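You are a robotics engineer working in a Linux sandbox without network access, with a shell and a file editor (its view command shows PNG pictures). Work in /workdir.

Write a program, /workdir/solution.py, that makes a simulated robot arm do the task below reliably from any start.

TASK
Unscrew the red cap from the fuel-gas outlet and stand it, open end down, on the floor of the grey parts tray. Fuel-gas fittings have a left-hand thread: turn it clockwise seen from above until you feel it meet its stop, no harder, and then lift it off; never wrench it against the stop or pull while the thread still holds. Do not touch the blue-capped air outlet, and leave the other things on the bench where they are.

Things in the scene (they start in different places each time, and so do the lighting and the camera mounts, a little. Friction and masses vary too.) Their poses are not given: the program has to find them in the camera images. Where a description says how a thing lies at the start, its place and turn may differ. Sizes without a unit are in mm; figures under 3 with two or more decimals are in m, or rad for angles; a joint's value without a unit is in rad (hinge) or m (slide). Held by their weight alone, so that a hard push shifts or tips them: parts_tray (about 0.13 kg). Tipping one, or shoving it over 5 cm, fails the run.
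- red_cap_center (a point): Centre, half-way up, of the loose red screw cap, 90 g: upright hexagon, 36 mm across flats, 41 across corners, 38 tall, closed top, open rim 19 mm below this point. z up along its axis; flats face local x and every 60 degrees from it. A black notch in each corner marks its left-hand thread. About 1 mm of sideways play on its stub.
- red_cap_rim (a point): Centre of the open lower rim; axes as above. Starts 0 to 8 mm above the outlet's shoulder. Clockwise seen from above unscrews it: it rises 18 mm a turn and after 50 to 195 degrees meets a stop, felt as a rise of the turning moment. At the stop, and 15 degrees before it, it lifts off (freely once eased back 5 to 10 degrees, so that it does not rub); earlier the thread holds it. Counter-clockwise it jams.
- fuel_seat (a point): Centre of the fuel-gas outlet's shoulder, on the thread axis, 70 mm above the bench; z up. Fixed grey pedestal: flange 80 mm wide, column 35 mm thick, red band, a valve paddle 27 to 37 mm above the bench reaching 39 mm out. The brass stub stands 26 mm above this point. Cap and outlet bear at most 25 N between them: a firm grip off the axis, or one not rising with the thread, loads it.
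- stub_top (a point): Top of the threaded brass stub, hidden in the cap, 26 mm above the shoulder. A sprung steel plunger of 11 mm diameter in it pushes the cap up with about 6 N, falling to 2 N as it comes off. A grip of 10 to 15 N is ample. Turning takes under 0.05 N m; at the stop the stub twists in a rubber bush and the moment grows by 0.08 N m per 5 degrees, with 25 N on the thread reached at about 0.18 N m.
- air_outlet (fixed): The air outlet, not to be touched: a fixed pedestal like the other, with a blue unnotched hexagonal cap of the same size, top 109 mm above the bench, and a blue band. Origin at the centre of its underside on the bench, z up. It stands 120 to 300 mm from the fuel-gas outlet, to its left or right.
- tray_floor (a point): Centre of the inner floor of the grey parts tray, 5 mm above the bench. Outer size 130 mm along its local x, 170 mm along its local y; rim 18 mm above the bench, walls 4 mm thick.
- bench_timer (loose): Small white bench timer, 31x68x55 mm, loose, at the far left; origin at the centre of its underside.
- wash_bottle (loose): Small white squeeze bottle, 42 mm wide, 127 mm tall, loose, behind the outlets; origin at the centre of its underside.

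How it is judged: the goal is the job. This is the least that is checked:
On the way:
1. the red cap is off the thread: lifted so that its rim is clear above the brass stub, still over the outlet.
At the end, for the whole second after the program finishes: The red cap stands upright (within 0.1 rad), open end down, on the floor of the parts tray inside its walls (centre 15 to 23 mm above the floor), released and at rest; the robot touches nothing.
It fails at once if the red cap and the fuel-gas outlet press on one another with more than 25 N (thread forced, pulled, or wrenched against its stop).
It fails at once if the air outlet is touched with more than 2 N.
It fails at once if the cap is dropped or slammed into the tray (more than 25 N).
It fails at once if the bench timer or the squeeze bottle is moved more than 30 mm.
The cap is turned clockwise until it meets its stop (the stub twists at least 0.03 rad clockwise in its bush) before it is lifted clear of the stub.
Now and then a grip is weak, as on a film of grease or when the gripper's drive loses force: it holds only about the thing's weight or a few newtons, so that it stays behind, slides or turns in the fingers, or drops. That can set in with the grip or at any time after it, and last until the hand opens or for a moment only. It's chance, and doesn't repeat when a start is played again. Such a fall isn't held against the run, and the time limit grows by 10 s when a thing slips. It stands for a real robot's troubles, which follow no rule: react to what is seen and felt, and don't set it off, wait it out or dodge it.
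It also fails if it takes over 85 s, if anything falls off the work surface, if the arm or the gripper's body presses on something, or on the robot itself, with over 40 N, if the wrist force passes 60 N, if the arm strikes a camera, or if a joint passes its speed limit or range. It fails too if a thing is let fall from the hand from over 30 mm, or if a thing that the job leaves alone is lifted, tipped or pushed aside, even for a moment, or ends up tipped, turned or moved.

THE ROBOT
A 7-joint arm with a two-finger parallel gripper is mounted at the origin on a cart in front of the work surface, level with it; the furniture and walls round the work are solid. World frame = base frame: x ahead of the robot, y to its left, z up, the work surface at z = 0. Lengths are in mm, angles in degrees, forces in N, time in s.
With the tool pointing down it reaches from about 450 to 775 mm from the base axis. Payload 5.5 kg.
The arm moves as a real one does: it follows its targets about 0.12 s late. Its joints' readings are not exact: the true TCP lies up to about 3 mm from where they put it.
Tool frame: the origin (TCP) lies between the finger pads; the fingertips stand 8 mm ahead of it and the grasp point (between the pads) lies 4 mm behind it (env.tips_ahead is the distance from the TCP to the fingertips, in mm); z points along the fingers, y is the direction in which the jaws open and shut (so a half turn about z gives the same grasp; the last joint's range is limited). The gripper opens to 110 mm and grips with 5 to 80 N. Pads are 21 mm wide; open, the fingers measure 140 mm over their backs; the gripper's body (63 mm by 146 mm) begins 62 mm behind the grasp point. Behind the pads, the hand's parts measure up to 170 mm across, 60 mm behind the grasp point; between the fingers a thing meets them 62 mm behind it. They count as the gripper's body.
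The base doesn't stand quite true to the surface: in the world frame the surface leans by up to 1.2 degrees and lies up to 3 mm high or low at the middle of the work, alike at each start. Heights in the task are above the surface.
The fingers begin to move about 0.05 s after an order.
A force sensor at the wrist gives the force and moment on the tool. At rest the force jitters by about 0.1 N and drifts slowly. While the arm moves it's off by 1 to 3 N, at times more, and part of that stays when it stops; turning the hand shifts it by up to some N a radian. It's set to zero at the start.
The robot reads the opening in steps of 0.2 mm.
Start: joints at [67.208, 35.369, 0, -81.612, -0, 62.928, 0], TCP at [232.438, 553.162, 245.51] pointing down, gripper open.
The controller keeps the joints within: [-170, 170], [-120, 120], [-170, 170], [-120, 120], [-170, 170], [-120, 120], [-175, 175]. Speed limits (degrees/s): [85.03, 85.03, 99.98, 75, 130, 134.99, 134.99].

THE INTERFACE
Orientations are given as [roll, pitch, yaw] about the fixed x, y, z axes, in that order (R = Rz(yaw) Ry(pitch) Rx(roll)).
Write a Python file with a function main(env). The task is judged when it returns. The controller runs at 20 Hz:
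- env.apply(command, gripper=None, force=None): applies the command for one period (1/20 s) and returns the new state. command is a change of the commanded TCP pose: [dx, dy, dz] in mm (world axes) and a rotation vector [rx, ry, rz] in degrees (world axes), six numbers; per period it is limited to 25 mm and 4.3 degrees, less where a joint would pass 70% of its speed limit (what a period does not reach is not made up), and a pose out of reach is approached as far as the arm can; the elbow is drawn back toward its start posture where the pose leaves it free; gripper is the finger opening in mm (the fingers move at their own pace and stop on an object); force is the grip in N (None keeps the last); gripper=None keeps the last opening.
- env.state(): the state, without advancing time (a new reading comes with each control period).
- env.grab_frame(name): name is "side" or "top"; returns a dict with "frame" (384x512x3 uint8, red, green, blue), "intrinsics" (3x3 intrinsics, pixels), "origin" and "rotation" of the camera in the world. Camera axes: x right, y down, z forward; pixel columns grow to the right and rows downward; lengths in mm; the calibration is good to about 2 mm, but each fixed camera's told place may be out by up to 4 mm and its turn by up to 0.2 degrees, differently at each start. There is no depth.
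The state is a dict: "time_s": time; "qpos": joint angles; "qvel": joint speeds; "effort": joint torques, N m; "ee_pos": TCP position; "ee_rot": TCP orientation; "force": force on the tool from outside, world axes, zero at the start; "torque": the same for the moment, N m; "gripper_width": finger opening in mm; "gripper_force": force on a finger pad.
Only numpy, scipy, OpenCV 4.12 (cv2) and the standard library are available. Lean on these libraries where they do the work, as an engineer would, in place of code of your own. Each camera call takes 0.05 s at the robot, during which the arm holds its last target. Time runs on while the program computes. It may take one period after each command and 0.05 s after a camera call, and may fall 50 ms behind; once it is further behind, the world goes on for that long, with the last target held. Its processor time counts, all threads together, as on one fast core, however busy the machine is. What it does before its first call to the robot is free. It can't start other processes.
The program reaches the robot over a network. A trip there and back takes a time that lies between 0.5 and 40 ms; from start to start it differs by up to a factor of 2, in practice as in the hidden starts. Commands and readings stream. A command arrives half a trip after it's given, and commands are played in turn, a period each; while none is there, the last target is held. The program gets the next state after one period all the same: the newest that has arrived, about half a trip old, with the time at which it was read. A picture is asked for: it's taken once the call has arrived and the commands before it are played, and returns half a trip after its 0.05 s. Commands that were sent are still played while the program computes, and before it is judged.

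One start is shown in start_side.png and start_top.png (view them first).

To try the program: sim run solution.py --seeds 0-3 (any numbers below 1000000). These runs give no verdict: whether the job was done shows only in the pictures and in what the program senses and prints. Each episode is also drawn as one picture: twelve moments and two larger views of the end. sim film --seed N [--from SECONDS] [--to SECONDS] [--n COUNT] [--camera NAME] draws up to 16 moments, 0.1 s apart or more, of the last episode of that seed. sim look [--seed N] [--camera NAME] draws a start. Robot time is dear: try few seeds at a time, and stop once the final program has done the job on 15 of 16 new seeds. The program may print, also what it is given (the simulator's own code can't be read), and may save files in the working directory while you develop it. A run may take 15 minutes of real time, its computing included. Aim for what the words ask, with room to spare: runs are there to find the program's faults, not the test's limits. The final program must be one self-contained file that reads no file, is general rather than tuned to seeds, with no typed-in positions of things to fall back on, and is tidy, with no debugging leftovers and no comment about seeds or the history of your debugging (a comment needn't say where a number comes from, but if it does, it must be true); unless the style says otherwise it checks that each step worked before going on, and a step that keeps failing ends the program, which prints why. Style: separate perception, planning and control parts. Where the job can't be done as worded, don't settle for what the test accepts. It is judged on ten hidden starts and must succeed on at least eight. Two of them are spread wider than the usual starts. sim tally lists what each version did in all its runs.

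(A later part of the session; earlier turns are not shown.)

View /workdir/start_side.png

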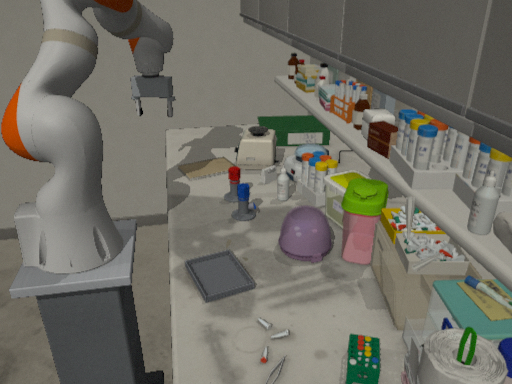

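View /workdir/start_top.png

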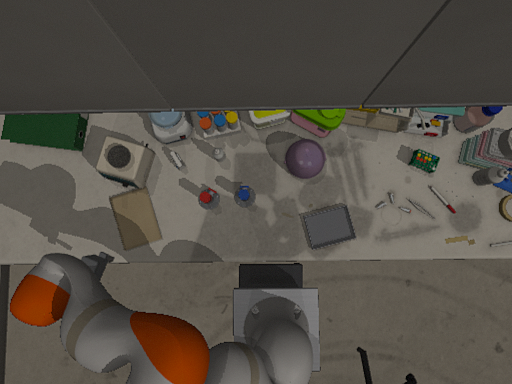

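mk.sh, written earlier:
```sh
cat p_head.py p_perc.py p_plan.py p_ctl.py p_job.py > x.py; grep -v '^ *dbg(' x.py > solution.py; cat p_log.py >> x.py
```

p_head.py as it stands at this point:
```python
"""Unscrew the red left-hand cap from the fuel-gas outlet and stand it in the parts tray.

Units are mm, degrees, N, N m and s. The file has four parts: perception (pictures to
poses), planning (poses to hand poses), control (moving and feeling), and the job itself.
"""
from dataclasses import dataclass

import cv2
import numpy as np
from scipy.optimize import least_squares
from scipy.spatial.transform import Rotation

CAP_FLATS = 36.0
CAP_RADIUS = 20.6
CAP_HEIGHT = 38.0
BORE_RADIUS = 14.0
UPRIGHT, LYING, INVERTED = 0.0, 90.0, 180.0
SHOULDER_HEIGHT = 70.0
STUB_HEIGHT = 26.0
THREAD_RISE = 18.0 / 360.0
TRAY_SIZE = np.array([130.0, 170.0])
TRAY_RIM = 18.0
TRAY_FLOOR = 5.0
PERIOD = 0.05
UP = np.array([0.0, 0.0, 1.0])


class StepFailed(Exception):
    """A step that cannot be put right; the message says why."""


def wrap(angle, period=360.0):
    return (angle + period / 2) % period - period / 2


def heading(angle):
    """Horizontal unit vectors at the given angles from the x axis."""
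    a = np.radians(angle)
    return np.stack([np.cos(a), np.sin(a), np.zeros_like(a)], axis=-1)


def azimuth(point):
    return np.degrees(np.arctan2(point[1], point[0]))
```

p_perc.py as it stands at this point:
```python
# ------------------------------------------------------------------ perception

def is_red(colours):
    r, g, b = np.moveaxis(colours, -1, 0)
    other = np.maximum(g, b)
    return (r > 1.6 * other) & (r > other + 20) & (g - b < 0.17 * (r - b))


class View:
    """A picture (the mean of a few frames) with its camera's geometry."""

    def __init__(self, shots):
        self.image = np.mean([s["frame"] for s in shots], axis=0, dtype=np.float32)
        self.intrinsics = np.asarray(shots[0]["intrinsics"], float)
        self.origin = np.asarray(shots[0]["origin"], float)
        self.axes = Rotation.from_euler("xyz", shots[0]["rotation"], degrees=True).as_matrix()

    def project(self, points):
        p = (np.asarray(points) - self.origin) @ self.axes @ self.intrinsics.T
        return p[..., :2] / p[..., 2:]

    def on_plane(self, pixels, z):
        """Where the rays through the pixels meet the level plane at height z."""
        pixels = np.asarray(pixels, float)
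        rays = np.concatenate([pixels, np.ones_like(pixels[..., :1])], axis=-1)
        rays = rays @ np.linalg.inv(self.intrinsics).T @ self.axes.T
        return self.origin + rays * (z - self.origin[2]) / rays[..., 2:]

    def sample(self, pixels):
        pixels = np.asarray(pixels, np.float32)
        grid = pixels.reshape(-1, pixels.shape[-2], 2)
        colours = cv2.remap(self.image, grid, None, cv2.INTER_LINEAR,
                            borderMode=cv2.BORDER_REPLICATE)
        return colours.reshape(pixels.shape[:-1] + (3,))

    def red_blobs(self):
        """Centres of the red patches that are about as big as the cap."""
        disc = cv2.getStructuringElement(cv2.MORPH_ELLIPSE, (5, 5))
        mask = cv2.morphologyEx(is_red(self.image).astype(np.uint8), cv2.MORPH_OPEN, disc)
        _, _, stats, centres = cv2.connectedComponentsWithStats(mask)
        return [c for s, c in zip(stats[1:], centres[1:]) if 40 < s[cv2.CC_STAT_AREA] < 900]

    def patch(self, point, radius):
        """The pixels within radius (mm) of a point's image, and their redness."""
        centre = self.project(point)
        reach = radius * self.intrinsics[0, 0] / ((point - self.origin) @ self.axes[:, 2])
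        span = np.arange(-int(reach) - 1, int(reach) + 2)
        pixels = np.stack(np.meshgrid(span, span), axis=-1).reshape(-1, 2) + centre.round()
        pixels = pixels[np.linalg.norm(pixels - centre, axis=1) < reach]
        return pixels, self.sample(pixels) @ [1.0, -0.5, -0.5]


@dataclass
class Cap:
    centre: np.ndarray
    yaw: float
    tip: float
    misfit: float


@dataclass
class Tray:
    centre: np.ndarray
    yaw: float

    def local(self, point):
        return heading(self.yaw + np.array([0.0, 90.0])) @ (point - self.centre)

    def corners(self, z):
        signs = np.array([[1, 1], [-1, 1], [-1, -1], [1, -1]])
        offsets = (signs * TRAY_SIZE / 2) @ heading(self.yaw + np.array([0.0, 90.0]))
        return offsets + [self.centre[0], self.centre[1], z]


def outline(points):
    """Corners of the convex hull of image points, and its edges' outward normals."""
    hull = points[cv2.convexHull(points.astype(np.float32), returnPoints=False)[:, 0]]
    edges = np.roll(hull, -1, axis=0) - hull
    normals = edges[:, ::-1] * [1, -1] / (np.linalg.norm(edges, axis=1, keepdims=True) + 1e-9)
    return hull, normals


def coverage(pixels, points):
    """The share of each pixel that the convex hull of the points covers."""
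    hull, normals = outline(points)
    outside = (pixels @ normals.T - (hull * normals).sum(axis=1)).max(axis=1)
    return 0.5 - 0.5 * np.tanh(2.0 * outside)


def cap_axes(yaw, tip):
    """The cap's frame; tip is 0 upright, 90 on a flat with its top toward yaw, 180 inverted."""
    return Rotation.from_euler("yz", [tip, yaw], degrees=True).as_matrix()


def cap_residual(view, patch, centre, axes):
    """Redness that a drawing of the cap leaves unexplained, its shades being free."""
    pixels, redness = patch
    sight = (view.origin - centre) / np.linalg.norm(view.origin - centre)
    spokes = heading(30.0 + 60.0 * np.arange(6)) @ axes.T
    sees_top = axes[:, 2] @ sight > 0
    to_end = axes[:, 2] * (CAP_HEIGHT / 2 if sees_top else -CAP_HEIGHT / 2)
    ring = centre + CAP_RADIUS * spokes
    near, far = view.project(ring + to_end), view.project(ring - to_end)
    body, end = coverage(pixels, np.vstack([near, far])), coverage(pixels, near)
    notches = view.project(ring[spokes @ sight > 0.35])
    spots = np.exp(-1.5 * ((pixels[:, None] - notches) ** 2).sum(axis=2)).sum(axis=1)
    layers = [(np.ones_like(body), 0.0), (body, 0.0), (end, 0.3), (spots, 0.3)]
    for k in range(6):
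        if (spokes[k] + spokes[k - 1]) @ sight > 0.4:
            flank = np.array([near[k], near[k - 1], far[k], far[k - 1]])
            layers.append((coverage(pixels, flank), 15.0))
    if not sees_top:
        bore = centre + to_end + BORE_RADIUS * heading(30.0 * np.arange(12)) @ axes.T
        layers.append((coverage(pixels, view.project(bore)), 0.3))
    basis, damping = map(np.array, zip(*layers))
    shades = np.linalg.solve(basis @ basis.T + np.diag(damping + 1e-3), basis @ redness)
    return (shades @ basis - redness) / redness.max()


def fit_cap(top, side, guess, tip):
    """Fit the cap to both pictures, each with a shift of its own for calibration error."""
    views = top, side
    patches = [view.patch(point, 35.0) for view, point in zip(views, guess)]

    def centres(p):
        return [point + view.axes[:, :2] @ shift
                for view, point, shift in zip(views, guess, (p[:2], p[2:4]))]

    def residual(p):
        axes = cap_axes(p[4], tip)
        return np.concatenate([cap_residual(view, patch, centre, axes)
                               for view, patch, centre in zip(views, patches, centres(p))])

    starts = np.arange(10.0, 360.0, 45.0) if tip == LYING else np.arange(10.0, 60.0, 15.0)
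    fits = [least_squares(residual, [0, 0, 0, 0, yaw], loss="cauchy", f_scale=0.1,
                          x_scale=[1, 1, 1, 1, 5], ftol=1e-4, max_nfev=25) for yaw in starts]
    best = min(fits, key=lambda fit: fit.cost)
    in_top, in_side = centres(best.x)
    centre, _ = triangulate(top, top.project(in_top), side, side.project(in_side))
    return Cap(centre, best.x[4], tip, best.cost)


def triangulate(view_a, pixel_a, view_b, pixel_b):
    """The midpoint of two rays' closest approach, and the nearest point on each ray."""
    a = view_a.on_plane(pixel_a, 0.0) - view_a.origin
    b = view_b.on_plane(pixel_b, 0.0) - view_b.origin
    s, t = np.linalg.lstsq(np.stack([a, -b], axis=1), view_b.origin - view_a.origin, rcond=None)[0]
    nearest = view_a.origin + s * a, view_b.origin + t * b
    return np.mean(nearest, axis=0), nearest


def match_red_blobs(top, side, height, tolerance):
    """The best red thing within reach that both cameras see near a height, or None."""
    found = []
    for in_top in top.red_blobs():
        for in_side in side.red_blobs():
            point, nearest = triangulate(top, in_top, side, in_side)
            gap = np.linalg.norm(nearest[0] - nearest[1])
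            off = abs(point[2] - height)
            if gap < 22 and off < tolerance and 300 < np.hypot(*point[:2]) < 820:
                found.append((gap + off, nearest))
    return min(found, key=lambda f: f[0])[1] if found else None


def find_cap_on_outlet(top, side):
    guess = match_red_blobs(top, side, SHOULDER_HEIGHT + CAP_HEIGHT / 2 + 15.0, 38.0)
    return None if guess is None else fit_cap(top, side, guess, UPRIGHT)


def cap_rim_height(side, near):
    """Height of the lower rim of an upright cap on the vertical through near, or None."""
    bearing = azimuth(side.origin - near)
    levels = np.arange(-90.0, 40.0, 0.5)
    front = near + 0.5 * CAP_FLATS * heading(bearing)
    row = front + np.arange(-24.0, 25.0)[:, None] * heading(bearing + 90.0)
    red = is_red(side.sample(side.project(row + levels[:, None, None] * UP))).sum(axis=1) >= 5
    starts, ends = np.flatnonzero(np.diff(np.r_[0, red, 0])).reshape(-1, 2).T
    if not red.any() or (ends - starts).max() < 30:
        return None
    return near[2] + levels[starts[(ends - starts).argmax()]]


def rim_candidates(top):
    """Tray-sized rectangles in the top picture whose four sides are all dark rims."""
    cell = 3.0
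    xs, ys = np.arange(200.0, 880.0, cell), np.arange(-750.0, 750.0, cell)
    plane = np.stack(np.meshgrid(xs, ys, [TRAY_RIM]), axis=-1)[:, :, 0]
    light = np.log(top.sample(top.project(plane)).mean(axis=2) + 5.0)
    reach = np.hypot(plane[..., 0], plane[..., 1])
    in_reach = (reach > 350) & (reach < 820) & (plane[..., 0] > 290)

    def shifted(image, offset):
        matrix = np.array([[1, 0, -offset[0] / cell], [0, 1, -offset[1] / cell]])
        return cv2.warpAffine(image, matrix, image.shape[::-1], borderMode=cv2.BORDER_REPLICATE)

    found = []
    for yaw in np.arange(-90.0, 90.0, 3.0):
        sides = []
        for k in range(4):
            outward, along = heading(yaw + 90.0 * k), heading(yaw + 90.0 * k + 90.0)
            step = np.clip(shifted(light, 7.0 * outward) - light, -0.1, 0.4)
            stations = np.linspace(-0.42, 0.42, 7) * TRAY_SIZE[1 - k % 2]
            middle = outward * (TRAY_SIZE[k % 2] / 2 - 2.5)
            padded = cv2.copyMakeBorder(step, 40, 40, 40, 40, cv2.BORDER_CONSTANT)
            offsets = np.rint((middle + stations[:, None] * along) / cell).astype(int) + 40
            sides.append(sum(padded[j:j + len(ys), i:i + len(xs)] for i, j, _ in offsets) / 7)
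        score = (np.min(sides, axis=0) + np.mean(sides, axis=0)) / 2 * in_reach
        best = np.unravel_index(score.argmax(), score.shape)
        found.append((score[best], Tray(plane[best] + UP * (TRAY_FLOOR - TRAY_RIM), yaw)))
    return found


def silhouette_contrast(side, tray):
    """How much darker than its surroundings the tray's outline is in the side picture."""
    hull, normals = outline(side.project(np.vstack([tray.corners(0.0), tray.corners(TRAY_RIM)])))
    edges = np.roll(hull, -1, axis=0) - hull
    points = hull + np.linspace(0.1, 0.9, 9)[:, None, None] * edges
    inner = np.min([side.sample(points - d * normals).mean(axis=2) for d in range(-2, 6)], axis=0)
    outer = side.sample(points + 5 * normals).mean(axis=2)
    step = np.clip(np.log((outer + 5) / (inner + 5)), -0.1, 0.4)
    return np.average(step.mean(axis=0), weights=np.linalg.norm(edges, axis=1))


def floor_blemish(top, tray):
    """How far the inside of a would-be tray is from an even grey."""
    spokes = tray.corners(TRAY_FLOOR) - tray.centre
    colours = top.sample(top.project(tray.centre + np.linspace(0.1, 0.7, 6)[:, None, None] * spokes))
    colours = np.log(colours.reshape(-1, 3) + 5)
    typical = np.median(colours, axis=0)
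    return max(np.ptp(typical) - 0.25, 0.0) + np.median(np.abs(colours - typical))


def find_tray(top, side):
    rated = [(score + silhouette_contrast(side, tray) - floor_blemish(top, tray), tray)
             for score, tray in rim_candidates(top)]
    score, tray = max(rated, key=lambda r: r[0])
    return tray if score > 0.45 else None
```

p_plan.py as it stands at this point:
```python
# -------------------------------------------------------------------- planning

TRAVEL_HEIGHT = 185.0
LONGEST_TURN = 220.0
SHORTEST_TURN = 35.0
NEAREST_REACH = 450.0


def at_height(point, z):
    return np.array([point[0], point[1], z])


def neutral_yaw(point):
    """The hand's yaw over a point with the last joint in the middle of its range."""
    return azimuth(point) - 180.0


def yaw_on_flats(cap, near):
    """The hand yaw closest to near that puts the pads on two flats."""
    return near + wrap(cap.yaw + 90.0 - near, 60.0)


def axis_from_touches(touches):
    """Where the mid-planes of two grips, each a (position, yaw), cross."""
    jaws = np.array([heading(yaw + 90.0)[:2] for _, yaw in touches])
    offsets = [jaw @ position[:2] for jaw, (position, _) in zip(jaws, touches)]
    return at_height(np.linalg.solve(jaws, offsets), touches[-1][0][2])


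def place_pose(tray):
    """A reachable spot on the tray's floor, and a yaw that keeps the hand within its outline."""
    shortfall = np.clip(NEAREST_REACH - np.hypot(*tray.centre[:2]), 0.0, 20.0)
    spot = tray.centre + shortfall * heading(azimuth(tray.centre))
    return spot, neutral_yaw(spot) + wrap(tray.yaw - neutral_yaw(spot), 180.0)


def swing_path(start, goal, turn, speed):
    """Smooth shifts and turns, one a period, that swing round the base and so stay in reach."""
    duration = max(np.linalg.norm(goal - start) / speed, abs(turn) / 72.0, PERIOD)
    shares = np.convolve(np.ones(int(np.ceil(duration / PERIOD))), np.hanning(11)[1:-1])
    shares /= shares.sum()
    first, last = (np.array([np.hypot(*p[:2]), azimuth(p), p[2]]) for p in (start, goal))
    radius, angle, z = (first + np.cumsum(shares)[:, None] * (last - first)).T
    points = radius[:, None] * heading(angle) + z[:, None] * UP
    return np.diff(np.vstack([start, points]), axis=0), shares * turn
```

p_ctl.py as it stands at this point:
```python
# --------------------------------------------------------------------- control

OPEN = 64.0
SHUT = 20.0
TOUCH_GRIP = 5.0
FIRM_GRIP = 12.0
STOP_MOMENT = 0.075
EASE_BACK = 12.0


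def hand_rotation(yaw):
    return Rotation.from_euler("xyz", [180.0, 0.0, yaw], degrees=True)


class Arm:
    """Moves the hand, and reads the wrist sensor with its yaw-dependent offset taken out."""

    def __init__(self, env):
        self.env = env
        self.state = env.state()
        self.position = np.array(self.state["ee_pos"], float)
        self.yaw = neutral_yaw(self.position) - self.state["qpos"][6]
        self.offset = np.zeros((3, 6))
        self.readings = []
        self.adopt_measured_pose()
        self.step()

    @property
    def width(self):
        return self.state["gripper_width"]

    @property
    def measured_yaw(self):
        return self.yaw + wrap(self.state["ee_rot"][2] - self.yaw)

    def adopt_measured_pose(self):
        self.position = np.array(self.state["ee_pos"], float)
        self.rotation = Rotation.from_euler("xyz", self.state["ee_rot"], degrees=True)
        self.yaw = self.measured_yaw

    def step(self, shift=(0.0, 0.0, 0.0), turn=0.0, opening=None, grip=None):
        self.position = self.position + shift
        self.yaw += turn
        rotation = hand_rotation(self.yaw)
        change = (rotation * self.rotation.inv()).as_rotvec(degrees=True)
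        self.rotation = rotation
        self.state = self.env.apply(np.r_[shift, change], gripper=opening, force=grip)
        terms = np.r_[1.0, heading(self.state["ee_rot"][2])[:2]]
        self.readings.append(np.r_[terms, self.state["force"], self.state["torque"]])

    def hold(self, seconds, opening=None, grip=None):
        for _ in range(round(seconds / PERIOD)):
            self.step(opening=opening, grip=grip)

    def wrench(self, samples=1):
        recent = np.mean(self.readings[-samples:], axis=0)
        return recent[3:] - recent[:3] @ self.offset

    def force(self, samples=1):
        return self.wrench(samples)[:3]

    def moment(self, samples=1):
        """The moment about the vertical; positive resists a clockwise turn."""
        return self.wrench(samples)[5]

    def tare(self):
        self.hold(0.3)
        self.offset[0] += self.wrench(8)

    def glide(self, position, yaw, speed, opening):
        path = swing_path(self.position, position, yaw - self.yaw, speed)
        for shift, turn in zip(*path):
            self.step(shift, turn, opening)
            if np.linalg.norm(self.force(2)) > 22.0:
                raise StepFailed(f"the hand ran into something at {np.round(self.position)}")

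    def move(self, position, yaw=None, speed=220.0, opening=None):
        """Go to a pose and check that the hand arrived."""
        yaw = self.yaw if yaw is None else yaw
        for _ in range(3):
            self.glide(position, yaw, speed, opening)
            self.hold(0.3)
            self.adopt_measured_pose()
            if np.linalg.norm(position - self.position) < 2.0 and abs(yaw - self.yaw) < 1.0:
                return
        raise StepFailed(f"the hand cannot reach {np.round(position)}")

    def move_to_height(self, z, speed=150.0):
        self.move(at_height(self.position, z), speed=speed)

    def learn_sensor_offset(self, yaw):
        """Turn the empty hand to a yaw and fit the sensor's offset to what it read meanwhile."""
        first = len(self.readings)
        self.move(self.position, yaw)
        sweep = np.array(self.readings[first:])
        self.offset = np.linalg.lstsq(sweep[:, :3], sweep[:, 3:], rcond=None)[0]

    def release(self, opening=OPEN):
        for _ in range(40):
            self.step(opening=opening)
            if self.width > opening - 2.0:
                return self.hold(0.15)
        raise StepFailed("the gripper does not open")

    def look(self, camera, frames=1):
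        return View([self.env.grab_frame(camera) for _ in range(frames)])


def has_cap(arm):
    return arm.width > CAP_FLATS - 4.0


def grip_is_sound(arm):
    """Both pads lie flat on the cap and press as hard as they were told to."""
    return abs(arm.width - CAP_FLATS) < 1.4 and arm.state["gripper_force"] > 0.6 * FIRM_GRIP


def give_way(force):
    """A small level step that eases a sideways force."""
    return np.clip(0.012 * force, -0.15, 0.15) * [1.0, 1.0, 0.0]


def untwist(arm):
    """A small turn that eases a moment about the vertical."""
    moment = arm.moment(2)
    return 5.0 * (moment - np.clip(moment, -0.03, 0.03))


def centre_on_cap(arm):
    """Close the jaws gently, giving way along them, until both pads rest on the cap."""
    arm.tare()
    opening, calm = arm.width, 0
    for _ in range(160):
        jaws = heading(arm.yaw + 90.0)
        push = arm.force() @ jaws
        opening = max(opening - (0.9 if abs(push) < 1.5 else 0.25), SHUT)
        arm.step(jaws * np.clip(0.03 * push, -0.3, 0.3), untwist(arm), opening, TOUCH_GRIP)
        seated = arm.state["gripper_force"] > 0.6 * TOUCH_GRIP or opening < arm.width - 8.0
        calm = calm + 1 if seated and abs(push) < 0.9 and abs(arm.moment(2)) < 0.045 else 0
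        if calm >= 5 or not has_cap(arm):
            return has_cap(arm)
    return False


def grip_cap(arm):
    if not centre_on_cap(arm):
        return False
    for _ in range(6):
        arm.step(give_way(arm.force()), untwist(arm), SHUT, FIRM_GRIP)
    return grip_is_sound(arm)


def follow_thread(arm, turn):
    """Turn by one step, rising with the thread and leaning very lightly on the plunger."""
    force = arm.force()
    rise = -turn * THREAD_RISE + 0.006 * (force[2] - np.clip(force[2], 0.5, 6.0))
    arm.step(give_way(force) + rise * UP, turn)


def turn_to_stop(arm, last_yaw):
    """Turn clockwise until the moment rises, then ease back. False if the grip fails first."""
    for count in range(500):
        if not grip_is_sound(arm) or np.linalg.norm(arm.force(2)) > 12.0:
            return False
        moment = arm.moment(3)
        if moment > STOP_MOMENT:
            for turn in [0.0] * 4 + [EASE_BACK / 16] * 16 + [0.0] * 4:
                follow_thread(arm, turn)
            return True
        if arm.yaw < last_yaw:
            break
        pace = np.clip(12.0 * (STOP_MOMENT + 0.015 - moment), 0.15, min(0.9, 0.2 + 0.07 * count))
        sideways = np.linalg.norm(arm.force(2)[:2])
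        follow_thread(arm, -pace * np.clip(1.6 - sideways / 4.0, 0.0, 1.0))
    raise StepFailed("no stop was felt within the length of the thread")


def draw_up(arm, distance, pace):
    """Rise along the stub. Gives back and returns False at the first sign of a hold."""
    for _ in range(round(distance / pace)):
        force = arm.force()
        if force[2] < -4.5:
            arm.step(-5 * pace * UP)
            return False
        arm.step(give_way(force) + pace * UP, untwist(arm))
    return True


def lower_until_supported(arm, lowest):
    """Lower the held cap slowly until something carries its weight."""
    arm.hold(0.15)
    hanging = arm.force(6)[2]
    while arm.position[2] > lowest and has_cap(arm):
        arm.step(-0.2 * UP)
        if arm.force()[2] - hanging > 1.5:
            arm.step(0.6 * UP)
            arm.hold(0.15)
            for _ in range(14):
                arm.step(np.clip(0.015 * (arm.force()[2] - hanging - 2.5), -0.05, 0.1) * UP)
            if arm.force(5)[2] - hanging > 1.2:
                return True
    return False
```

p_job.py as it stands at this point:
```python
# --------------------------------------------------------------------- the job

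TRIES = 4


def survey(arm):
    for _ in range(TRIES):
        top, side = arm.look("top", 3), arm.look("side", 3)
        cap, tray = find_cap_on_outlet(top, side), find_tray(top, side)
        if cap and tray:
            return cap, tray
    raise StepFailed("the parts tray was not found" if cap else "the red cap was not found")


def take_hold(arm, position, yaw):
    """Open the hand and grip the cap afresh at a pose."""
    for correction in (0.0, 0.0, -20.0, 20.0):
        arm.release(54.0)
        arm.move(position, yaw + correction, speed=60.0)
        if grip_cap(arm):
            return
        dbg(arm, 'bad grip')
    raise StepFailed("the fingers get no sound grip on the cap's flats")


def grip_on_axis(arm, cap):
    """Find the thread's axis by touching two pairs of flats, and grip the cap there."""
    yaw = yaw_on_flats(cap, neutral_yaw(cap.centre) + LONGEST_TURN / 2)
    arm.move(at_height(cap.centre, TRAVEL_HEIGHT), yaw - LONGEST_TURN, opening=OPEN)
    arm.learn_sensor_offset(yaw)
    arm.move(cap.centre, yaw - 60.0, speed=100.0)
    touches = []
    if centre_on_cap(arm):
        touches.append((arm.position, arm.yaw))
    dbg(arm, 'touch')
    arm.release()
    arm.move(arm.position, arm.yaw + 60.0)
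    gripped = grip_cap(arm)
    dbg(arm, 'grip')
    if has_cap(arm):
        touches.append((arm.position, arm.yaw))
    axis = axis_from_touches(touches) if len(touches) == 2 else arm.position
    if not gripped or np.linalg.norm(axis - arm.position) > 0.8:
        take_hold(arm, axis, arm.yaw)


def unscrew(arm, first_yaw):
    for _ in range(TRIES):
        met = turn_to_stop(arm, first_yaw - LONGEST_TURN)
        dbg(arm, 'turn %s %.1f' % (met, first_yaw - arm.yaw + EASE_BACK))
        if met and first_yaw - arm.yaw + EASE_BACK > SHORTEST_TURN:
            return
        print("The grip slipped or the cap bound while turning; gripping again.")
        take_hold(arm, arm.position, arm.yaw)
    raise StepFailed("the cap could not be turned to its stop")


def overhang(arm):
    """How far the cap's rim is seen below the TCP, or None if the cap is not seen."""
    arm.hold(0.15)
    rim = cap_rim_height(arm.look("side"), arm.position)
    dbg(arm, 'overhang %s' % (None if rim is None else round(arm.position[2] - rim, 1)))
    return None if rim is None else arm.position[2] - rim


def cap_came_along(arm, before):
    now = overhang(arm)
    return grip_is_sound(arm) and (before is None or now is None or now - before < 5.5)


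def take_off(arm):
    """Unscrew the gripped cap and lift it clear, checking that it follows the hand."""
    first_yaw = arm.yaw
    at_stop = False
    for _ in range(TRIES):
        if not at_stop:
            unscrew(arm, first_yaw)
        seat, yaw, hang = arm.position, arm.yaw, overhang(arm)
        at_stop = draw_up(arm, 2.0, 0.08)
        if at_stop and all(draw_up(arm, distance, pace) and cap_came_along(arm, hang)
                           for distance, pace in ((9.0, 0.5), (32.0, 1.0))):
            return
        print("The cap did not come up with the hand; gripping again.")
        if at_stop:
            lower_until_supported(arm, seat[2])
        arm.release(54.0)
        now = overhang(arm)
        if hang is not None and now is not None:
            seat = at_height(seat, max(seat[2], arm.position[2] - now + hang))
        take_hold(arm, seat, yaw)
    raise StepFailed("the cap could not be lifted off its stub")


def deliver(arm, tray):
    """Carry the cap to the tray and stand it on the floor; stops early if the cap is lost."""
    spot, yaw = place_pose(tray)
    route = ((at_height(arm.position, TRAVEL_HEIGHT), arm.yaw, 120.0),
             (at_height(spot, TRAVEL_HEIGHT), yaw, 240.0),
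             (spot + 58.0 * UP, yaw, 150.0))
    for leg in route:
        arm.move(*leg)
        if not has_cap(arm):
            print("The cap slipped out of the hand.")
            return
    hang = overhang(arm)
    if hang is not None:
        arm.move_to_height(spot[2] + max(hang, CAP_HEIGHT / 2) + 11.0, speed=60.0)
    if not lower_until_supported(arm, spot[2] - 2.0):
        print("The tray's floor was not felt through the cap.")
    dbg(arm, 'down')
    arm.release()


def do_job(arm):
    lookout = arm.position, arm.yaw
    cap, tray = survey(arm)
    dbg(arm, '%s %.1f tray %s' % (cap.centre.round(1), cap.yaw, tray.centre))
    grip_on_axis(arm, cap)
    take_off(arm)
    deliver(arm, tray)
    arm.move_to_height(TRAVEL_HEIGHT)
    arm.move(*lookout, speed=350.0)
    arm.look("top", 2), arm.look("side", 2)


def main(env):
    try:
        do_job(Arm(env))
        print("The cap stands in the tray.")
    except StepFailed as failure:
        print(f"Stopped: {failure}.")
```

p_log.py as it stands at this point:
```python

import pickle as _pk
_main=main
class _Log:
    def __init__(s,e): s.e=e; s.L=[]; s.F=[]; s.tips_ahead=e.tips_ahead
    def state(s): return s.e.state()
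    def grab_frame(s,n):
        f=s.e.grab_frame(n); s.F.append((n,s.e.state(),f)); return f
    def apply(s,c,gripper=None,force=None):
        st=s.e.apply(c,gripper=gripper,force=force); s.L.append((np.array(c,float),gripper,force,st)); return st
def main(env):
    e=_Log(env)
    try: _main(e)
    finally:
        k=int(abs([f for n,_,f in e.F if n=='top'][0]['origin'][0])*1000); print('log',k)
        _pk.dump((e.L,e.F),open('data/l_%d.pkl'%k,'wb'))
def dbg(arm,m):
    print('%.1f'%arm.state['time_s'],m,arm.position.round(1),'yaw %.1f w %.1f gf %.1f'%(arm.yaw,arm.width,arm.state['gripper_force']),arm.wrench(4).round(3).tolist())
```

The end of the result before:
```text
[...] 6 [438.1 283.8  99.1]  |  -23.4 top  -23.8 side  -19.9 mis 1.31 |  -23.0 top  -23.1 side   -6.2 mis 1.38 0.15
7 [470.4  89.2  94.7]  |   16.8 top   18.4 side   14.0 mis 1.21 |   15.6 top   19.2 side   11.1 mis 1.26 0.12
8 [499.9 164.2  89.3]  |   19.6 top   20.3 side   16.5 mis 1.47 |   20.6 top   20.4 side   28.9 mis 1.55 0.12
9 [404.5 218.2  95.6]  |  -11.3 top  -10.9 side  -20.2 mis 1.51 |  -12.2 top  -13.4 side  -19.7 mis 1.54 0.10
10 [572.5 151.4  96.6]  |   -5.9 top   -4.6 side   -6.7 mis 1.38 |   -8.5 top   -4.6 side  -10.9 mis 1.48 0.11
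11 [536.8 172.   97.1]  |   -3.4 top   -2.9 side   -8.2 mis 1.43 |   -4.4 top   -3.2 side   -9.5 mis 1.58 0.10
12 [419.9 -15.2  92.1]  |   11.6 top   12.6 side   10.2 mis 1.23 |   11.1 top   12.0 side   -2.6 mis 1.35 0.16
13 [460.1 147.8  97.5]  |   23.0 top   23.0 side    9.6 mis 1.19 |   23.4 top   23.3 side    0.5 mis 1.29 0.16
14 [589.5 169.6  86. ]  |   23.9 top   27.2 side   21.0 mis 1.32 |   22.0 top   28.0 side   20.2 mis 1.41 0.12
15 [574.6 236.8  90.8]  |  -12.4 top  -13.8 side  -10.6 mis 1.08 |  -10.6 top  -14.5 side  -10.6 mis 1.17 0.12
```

```bash
cd /workdir; python3 - <<'E'
def sub(f,*pairs):
    s=open(f).read()
    for a,b in pairs:
        assert a in s,(f,a); s=s.replace(a,b,1)
    open(f,'w').write(s)
sub('p_head.py',('STUB_HEIGHT = 26.0\n',''))
sub('p_perc.py',('def cap_rim_height','''def find_loose_cap(top, side):
    """The cap on the bench or in the tray, whichever way up, or None."""
    guess = match_red_blobs(top, side, CAP_HEIGHT / 2, 24.0)
    if guess is None:
        return None
    fits = [fit_cap(top, side, guess, tip) for tip in (UPRIGHT, LYING, INVERTED)]
    dbg(None, [(c.tip, c.centre.round(1).tolist(), round(c.yaw), round(float(c.misfit), 2)) for c in fits])
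    # The other two poses have more freedom, so they must fit clearly better to be believed.
    return min(fits, key=lambda cap: cap.misfit * (0.85 if cap.tip == UPRIGHT else 1.0))


def find_coloured_obstacles(top):
    """Points on the blue and purple things (air outlet, dome), at about the hand's height."""
    bench = np.median(top.image.reshape(-1, 3), axis=0)
    _, g, b = cv2.split((top.image + 5.0) / (bench + 5.0))
    mask = cv2.morphologyEx((b > 1.25 * g).astype(np.uint8), cv2.MORPH_OPEN, np.ones((4, 4)))
    return top.on_plane(np.argwhere(mask)[:, ::-1], 90.0)


def cap_rim_height'''),
('''    def local(self, point):
        return heading(self.yaw + np.array([0.0, 90.0])) @ (point - self.centre)
''','''    def contains(self, point):
        local = heading(self.yaw + np.array([0.0, 90.0])) @ (point - self.centre)
        return np.all(np.abs(local) < TRAY_SIZE / 2 - 12.0)
'''))
s=open('p_plan.py').read()
a=s.index('def place_pose'); 
s=s[:a].replace('NEAREST_REACH = 450.0','NEAREST_REACH = 450.0\nHAND_SIZE = np.array([63.0, 170.0])\nRIGHTING_TILT = 64.0')+'''def misalignment(width):
    """The angle between pads and flats that makes the hexagon measure this width."""
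    return max(30.0 - np.degrees(np.arccos(min(width / (2 * CAP_RADIUS), 1.0))), 0.0)


def place_spot(tray):
    """The middle of the tray's floor, or a little farther out if that is hard to reach."""
    shortfall = np.clip(NEAREST_REACH - np.hypot(*tray.centre[:2]), 0.0, 20.0)
    return tray.centre + shortfall * heading(azimuth(tray.centre))


def upright_placing(tray):
    """The yaw and tilt that keep the hand within the tray's outline."""
    neutral = neutral_yaw(tray.centre)
    return neutral + wrap(tray.yaw - neutral, 180.0), 0.0


def righting_placing(tray, outlet, cap, grip_yaw):
    """The yaw and tilt that set a fallen cap on an edge from which it settles a quarter
    turn nearer upright. The hand leans away from the outlet."""
    neutral = neutral_yaw(tray.centre)
    away = azimuth(tray.centre) + np.copysign(90.0, azimuth(tray.centre) - azimuth(outlet))
    top_ahead = abs(wrap(cap.yaw - grip_yaw)) < 90.0
    yaw = neutral + wrap(away + 180.0 * top_ahead - neutral)
    return yaw, -RIGHTING_TILT if top_ahead else RIGHTING_TILT


def pick_yaw(cap, obstacles):
    """The yaw for picking a loose cap from above that leaves the hand most room."""
    neutral = neutral_yaw(cap.centre)
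    turns = [0.0] if cap.tip == LYING else [30.0, 90.0, 150.0]
    yaws = [neutral + wrap(cap.yaw + turn - neutral, 180.0) for turn in turns]

    def room(yaw):
        local = (obstacles - cap.centre) @ heading(yaw + np.array([0.0, 90.0])).T
        return (np.abs(local) - HAND_SIZE / 2).max(axis=1).min()

    best = max(yaws, key=room)
    if room(best) < 4.0:
        raise StepFailed("the cap lies too close to another thing for the hand to pick it up")
    return best


def swing_path(start, goal, swivel, speed):
    """Smooth steps of position, yaw and tilt that swing round the base and so stay in reach."""
    duration = max(np.linalg.norm(goal - start) / speed,
                   np.hypot(swivel[0] / 75.0, swivel[1] / 45.0), PERIOD)
    shares = np.convolve(np.ones(int(np.ceil(duration / PERIOD))), np.hanning(10)[1:-1])
    shares /= shares.sum()
    first, last = (np.array([np.hypot(*p[:2]), azimuth(p), p[2]]) for p in (start, goal))
    radius, angle, z = (first + np.cumsum(shares)[:, None] * (last - first)).T
    points = radius[:, None] * heading(angle) + z[:, None] * UP
    return zip(np.diff(np.vstack([start, points]), axis=0), shares * swivel[0], shares * swivel[1])


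'''
open('p_plan.py','w').write(s)
s=open('p_ctl.py').read()
a=s.index('def hand_rotation'); b=s.index('class Arm'); s=s[:a]+s[b:]
a=s.index('    def glide'); b=s.index('    def move_to_height')
s=s[:a]+'''    def move(self, position, yaw=None, tilt=None, speed=240.0, opening=None):
        """Go to a pose, tilt being about the jaws' axis, and check that the hand arrived."""
        angles = np.array([self.yaw if yaw is None else yaw, self.tilt if tilt is None else tilt])
        for _ in range(3):
            path = swing_path(self.position, position, angles - [self.yaw, self.tilt], speed)
            for shift, turn, lean in path:
                self.step(shift, turn, opening, lean=lean)
                if np.linalg.norm(self.force(2)) > 22.0:
                    raise StepFailed(f"the hand ran into something at {np.round(self.position)}")
            self.hold(0.3)
            self.adopt_measured_pose()
            if (np.linalg.norm(position - self.position) < 2.0
                    and np.linalg.norm(angles - [self.yaw, self.tilt]) < 1.0):
                return
        raise StepFailed(f"the hand cannot reach {np.round(position)}")

'''+s[b:]
s=s[:s.index('def lower_until_supported')]+'''def lower_to_touch(arm, lowest, pace):
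    """Go down until something pushes back, and take back the overrun. False if nothing does."""
    arm.hold(0.1)
    free = arm.force(4)[2]
    while arm.position[2] > lowest:
        arm.step(-pace * UP)
        if arm.force(2)[2] - free > 1.2:
            arm.step(3.0 * pace * UP)
            arm.hold(0.15)
            return True
    return False


def set_down(arm, lowest):
    """Lower the held cap until it has met the floor twice at the same height."""
    touched = None
    for pace in (0.25, 0.1, 0.1, 0.1):
        if not lower_to_touch(arm, lowest, pace):
            return False
        if touched is not None and abs(arm.position[2] - touched) < 2.0:
            return True
        touched = arm.position[2]
        arm.step(0.6 * UP)
        arm.hold(0.3)
    return False


'''
open('p_ctl.py','w').write(s)
sub('p_ctl.py',('''        self.yaw = self.measured_yaw
''','''        self.yaw += wrap(self.state["ee_rot"][2] - self.yaw)
        self.tilt = self.state["ee_rot"][1]
'''),('''    @property
    def measured_yaw(self):
        return self.yaw + wrap(self.state["ee_rot"][2] - self.yaw)

''',''),('opening=None, grip=None):\n        self.position','opening=None, grip=None, lean=0.0):\n        self.position'),
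('        rotation = hand_rotation(self.yaw)','        self.tilt += lean\n        rotation = Rotation.from_euler("xyz", [180.0, self.tilt, self.yaw], degrees=True)'))
s=open('p_job.py').read()
a=s.index('def take_hold'); b=s.index('def unscrew')
s=s[:a]+'''def take_hold(arm, position, yaw):
    """Grip the cap afresh on its stub. If the pads meet its corners, the opening tells
    how far off they are, and the two senses are tried in turn."""
    for sense in (-1.0, 1.0, -1.0, 1.0):
        arm.release(AJAR)
        arm.move(position, yaw, speed=60.0)
        if grip_cap(arm):
            return
        dbg(arm, 'bad grip')
        position, yaw = arm.position, arm.yaw + sense * misalignment(arm.width)
    raise StepFailed("the fingers get no sound grip on the cap's flats")


def grip_on_axis(arm, cap):
    """Find the thread's axis by touching two pairs of flats, and grip the cap there."""
    yaw = yaw_on_flats(cap, neutral_yaw(cap.centre) + LONGEST_TURN / 2)
    arm.move(at_height(cap.centre, TRAVEL_HEIGHT), yaw - LONGEST_TURN, 0.0, opening=OPEN)
    arm.learn_sensor_offset(yaw)
    arm.move(cap.centre, yaw - 60.0, speed=100.0)
    touches = []
    if centre_on_cap(arm):
        touches.append((arm.position, arm.yaw))
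    dbg(arm, 'touch')
    yaw = arm.yaw + 60.0 - misalignment(arm.width)
    arm.release()
    arm.move(arm.position, yaw)
    gripped = grip_cap(arm)
    dbg(arm, 'grip')
    if has_cap(arm):
        touches.append((arm.position, arm.yaw))
    axis = axis_from_touches(touches) if len(touches) == 2 else arm.position
    if not gripped or np.linalg.norm(axis - arm.position) > 0.8:
        take_hold(arm, axis, arm.yaw + (0.0 if gripped else misalignment(arm.width)))


'''+s[b:s.index('def deliver')]+'''def deliver(arm, tray, yaw, tilt):
    """Carry the cap to the tray and let it go on the floor. False if that was not felt."""
    spot = place_spot(tray)
    route = ((at_height(arm.position, TRAVEL_HEIGHT), arm.yaw, 0.0, 150.0),
             (at_height(spot, TRAVEL_HEIGHT), yaw, 0.0, 240.0),
             (spot + 58.0 * UP, yaw, tilt, 150.0))
    for leg in route:
        arm.move(*leg)
        if not has_cap(arm):
            print("The cap slipped out of the hand.")
            return False
    hang = None if tilt else overhang(arm)
    arm.move_to_height(spot[2] + max(hang or 25.0, CAP_HEIGHT / 2) + 10.0, speed=60.0)
    felt = set_down(arm, spot[2] + (8.0 if tilt else -2.0))
    dbg(arm, 'down %s' % felt)
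    for opening in np.arange(arm.width, arm.width + 4.0, 0.5):
        arm.step(opening=opening)
    arm.release()
    arm.move(at_height(arm.position, TRAVEL_HEIGHT), tilt=0.0)
    return felt


def pick_up(arm, cap, yaw):
    """Grip a loose cap from above. False if the jaws close on nothing."""
    arm.move(at_height(cap.centre, TRAVEL_HEIGHT), yaw, speed=400.0, opening=OPEN)
    arm.move(cap.centre + 18.0 * UP)
    lower_to_touch(arm, cap.centre[2], 0.7)
    for opening in np.arange(OPEN, SHUT, -2.0):
        arm.step(opening=opening, grip=FIRM_GRIP)
    arm.hold(0.15, SHUT)
    dbg(arm, 'picked')
    return has_cap(arm)


def find_cap_again(arm, lookout):
    """Take the arm out of the cameras' way and look for the loose cap."""
    arm.move(*lookout, speed=420.0)
    for _ in range(TRIES):
        cap = find_loose_cap(arm.look("top", 2), arm.look("side", 2))
        if cap:
            return cap
        arm.hold(0.3)
    raise StepFailed("the loose cap is not to be seen")


def do_job(arm):
    lookout = arm.position, arm.yaw
    cap, tray, obstacles = survey(arm)
    outlet = cap.centre
    dbg(arm, '%s %.1f tray %s' % (cap.centre.round(1), cap.yaw, tray.centre))
    grip_on_axis(arm, cap)
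    take_off(arm)
    placed = deliver(arm, tray, *upright_placing(tray))
    for _ in range(TRIES):
        if arm.state["time_s"] > LAST_LOOK:
            raise StepFailed("the cap was set down, but no time is left to check it" if placed
                             else "no time is left to fetch the cap")
        cap = find_cap_again(arm, lookout)
        if cap.tip == UPRIGHT and tray.contains(cap.centre):
            return
        print("The cap does not stand in the tray; picking it up again.")
        yaw = pick_yaw(cap, obstacles)
        placing = (upright_placing(tray) if cap.tip == UPRIGHT
                   else righting_placing(tray, outlet, cap, yaw))
        if pick_up(arm, cap, yaw):
            placed = deliver(arm, tray, *placing)
        else:
            placed = False
            arm.release()
            arm.move_to_height(TRAVEL_HEIGHT)
    raise StepFailed("the cap could not be stood in the tray")


'''+s[s.index('def main'):]
open('p_job.py','w').write(s)
sub('p_job.py',('TRIES = 4','TRIES = 4\nLAST_LOOK = 87.0  # Leaves time for one look within the 95 s allowed after a slip.'),
('def survey(arm):\n','def survey(arm):\n    """The cap, the tray, and points on the tall things round the work."""\n'),
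('            return cap, tray\n','''            column = cap.centre + CAP_RADIUS * heading(30.0 * np.arange(12))
            return cap, tray, np.vstack([column, find_coloured_obstacles(top)])
'''),
('''        take_hold(arm, arm.position, arm.yaw)''','''        arm.hold(0.2)
        take_hold(arm, arm.position, arm.yaw + misalignment(arm.width))'''),
('''        if at_stop:
            lower_until_supported(arm, seat[2])
        arm.release(54.0)''','''        if at_stop and has_cap(arm):
            lower_to_touch(arm, seat[2], 0.3)
        arm.release(AJAR)'''))
sub('p_ctl.py',('SHUT = 20.0','AJAR = 52.0\nSHUT = 20.0'))
E
cat > p_fault.py <<'E'
# development only: loosen the jaws when FAULT(state, frames) first holds, until the program opens them
import sys as _s
_ap=_Log.apply
def _fa(s,c,gripper=None,force=None):
    names=[];f=_s._getframe()
    while f: names.append(f.f_code.co_name); f=f.f_back
    m=getattr(s,'m',0)
    if m==0 and s.L and FAULT(s.L[-1][3],names): s.m=m=1; print('FAULT',s.L[-1][3]['time_s'])
    if m==1:
        if gripper is not None and gripper>45: s.m=2
        else:
            s.n=getattr(s,'n',0)+1; gripper=LOOSE if s.n<NLOOSE else 20
    return _ap(s,c,gripper,force)
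_Log.apply=_fa
E
sed -i 's/^def dbg(arm,m):/def dbg(arm,m):\n    if arm is None: return print(m)/' p_log.py
sh mk.sh; cat x.py p_fault.py > y.py; cat >> y.py <<'E'
LOOSE=37.5;NLOOSE=8
def FAULT(s,n): return 'deliver' in n and s['ee_pos'][1]<-40
E
sim run y.py --seeds 13-15 | cut -c1-200 | head -90
```

```text
seed 13: ran (89.19 s, 2.6 s of it while the program computed)
  peaks (forces smoothed over 0.04 s; joint_speed as a share of its limit): {'wrist_N': 5.64, 'joint_speed': 0.54}
  printed:
    0.0 [460.3 148.3  97.4] 23.2 tray [ 452. -234.    5.] [232.4 553.2 245.5] yaw -112.8 w 110.6 gf 0.0 [0.19, 0.133, 0.043, 0.004, -0.002, 0.003]
    11.4 touch [460.6 148.   97.4] yaw -126.7 w 36.1 gf 5.0 [-0.105, 0.14, 0.251, -0.029, 0.038, -0.008]
    15.9 grip [461.1 148.1  97.4] yaw -67.8 w 36.1 gf 12.0 [0.105, -0.458, -0.547, -0.143, 0.021, -0.002]
    21.4 turn True 71.6 [461.  148.4  99.8] yaw -127.5 w 36.1 gf 12.0 [0.192, -0.051, 0.557, -0.021, -0.002, 0.004]
    21.6 overhang 18.0 [461.  148.4  99.8] yaw -127.5 w 36.1 gf 12.0 [0.087, -0.119, 0.604, -0.024, 0.003, 0.002]
    24.0 overhang 16.5 [461.1 148.4 110.8] yaw -127.5 w 36.1 gf 12.0 [-0.118, -0.248, -1.662, -0.006, 0.004, 0.007]
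    25.8 overhang 18.0 [461.1 148.3 142.8] yaw -127.5 w 36.1 gf 12.0 [0.218, -0.41, -1.491, -0.004, 0.008, -0.001]
    FAULT 27.975
    The cap slipped out of the hand.
    [(0.0, [458.4, -119.9, 16.2], 34, 3.19), (90.0, [458.5, -119.5, 15.6], 56, 1.17), (180.0, [458.6, -120.4, 16.6], 34, 3.07)]
    The cap does not stand in the tray; picking it up again.
    39.3 picked [ 458.5 -119.5   15.4] yaw -123.9 w 40.9 gf 7.2 [0.638, -0.648, -0.354, -0.098, -0.075, 0.003]
    The cap slipped out of the hand.
    [(0.0, [456.9, -118.4, 15.8], 32, 3.16), (90.0, [456.7, -118.5, 15.5], 57, 1.14), (180.0, [457.2, -119.2, 16.4], 37, 3.04)]
    The cap does not stand in the tray; picking it up again.
    50.8 picked [ 456.6 -118.5   15.3] yaw -123.4 w 40.7 gf 12.0 [0.34, -0.334, 0.025, -0.05, -0.086, 0.007]
    61.6 down True [ 452.  -234.1   24. ] yaw -117.4 w 40.7 gf 12.0 [-1.345, -2.463, -1.388, -1.096, 0.567, 0.038]
    [(0.0, [446.5, -240.6, 19.8], 11, 1.6), (90.0, [447.6, -239.5, 19.5], 261, 2.53), (180.0, [446.3, -240.6, 19.4], 11, 1.11)]
    The cap does not stand in the tray; picking it up again.
    74.9 picked [ 446.3 -240.7   19.2] yaw -138.8 w 36.1 gf 11.9 [0.066, -0.434, 1.033, 0.001, 0.021, 0.0]
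    85.0 down True [ 452. -234.   27.] yaw -117.3 w 36.1 gf 12.0 [-1.256, -2.136, -1.254, -1.067, 0.55, 0.043]
    Stopped: the cap was set down, but no time is left to check it.
    log 404325
seed 14: ran (69.15 s, 2.09 s of it while the program computed)
  peaks (forces smoothed over 0.04 s; joint_speed as a share of its limit): {'wrist_N': 9.28, 'joint_speed': 0.53}
  printed:
    0.0 [589.7 170.4  85.9] 23.8 tray [ 431. -204.    5.] [232.4 553.2 245.5] yaw -112.8 w 110.6 gf 0.0 [0.05, 0.081, -0.125, 0.002, 0.002, 0.002]
    12.7 touch [592.6 168.3  85.9] yaw -126.1 w 36.1 gf 5.0 [-0.301, 0.246, 1.384, 0.031, 0.052, -0.002]
    17.8 grip [590.6 167.4  85.9] yaw -67.4 w 36.1 gf 12.0 [0.25, -0.122, 0.002, -0.009, -0.015, -0.01]
    31.1 turn True 143.2 [592.1 164.9  91.7] yaw -198.6 w 36.1 gf 12.0 [-0.235, 0.254, 1.685, 0.028, 0.021, 0.007]
    31.3 overhang 13.0 [592.1 164.9  91.7] yaw -198.6 w 36.1 gf 12.0 [-0.214, 0.3, 1.462, 0.012, 0.017, -0.0]
    33.7 overhang 12.5 [592.  164.9 102.7] yaw -198.6 w 36.1 gf 12.0 [-0.252, 0.072, -0.961, -0.001, 0.001, 0.008]
    35.5 overhang 13.0 [592.  165.  134.7] yaw -198.6 w 36.1 gf 12.0 [-0.173, 0.177, -0.711, -0.003, 0.003, 0.016]
    FAULT 37.7417
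    The cap slipped out of the hand.
    [(0.0, [572.9, -262.1, 6.2], 27, 0.84), (90.0, [573.9, -261.5, 6.6], 78, 2.09), (180.0, [572.9, -262.1, 6.2], 27, 0.84)]
    The cap does not stand in the tray; picking it up again.
    49.6 picked [ 572.9 -262.1    6. ] yaw -123.1 w 36.1 gf 11.9 [0.231, 0.03, 1.159, -0.001, 0.023, 0.004]
    54.7 overhang 10.0 [ 431. -204.   63.] yaw -192.0 w 36.1 gf 11.9 [-0.094, 0.238, -0.872, -0.01, 0.002, 0.006]
    62.0 down True [ 431.  -204.    11.9] yaw -192.0 w 36.1 gf 12.0 [-1.542, 0.572, 7.08, 0.22, 0.307, 0.024]
    [(0.0, [425.8, -199.6, 13.3], 77, 0.64), (90.0, [425.7, -198.9, 13.5], 262, 2.13), (180.0, [425.8, -199.5, 13.3], 77, 0.64)]
    The cap stands in the tray.
    log 380485
seed 15: stopped at 95.01 s: out of time (95.01 s, 2.78 s of it while the program computed)
  peaks (forces smoothed over 0.04 s; joint_speed as a share of its limit): {'wrist_N': 43.19, 'joint_speed': 0.57}
  printed:
    0.0 [574.7 236.8  90.9] 47.8 tray [ 446. -126.    5.] [232.4 553.2 245.5] yaw -112.8 w 110.6 gf 0.0 [-0.078, -0.182, -0.087, -0.002, 0.012, 0.001]
    11.7 touch [577.1 236.3  90.9] yaw -102.2 w 36.1 gf 5.0 [-0.369, 0.031, 0.076, 0.036, 0.081, -0.007]
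    16.3 grip [576.7 235.9  90.9] yaw -43.3 w 36.1 gf 12.0 [0.058, 0.215, -0.258, 0.055, 0.024, -0.008]
    24.1 turn True 110.2 [577.3 236.4  95.4] yaw -141.5 w 36.1 gf 12.0 [-0.808, 0.52, 1.199, 0.005, 0.065, 0.003]
    24.2 overhang 17.0 [577.3 236.4  95.4] yaw -141.5 w 36.1 gf 12.0 [-0.673, 0.249, 1.236, -0.015, 0.05, 0.007]
    26.6 overhang 18.0 [577.2 236.4 106.4] yaw -141.5 w 36.1 gf 12.0 [0.039, -0.219, -0.914, -0.086, -0.073, 0.011]
    28.4 overhang 20.5 [577.1 236.6 138.4] yaw -141.5 w 36.1 gf 12.0 [-0.223, 0.373, -0.696, 0.008, 0.006, 0.013]
    FAULT 31.0
    The cap slipped out of the hand.
    [(0.0, [538.4, -107.2, 22.7], 18, 4.31), (90.0, [537.2, -108.5, 19.1], 145, 2.78), (180.0, [539.1, -107.3, 22.9], 18, 4.08)]
    The cap does not stand in the tray; picking it up again.
    42.2 picked [ 537.2 -108.5   21.7] yaw -215.3 w 47.9 gf 13.1 [-5.365, -6.258, 13.308, -1.541, 1.41, 0.034]
    52.3 down True [ 446.  -126.    29.8] yaw -285.8 w 39.0 gf 11.4 [0.483, 0.476, 0.417, -1.084, 0.312, 0.001]
    [(0.0, [448.8, -115.0, 18.0], 41, 1.43), (90.0, [449.3, -113.5, 17.6], 263, 2.44), (180.0, [448.8, -114.8, 17.2], 41, 1.15)]
    The cap does not stand in the tray; picking it up again.
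    65.6 picked [ 448.8 -114.8   17.1] yaw -169.1 w 36.1 gf 11.9 [0.089, 1.031, 2.05, 0.139, -0.042, 0.005]
    76.8 down True [ 446.  -126.    24.3] yaw -105.7 w 36.1 gf 11.9 [-0.687, -0.684, 1.885, -1.278, 0.346, 0.02]
    [(0.0, [449.0, -141.3, 15.8], 72, 2.53), (90.0, [449.4, -140.4, 15.4], 74, 1.11), (180.0, [448.9, -141.3, 16.6], 72, 2.41)]
    The cap does not stand in the tray; picking it up again.
    90.0 picked [ 449.4 -140.4   15.3] yaw -285.8 w 40.7 gf 12.0 [1.047, 0.122, 0.751, -0.033, -0.113, 0.002]
    log 382840
seed 13 drawn, picture: /workdir/pics/film_35_13.png
seed 14 drawn, picture: /workdir/pics/film_35_14.png
seed 15 drawn, picture: /workdir/pics/film_35_15.png
3 run
```

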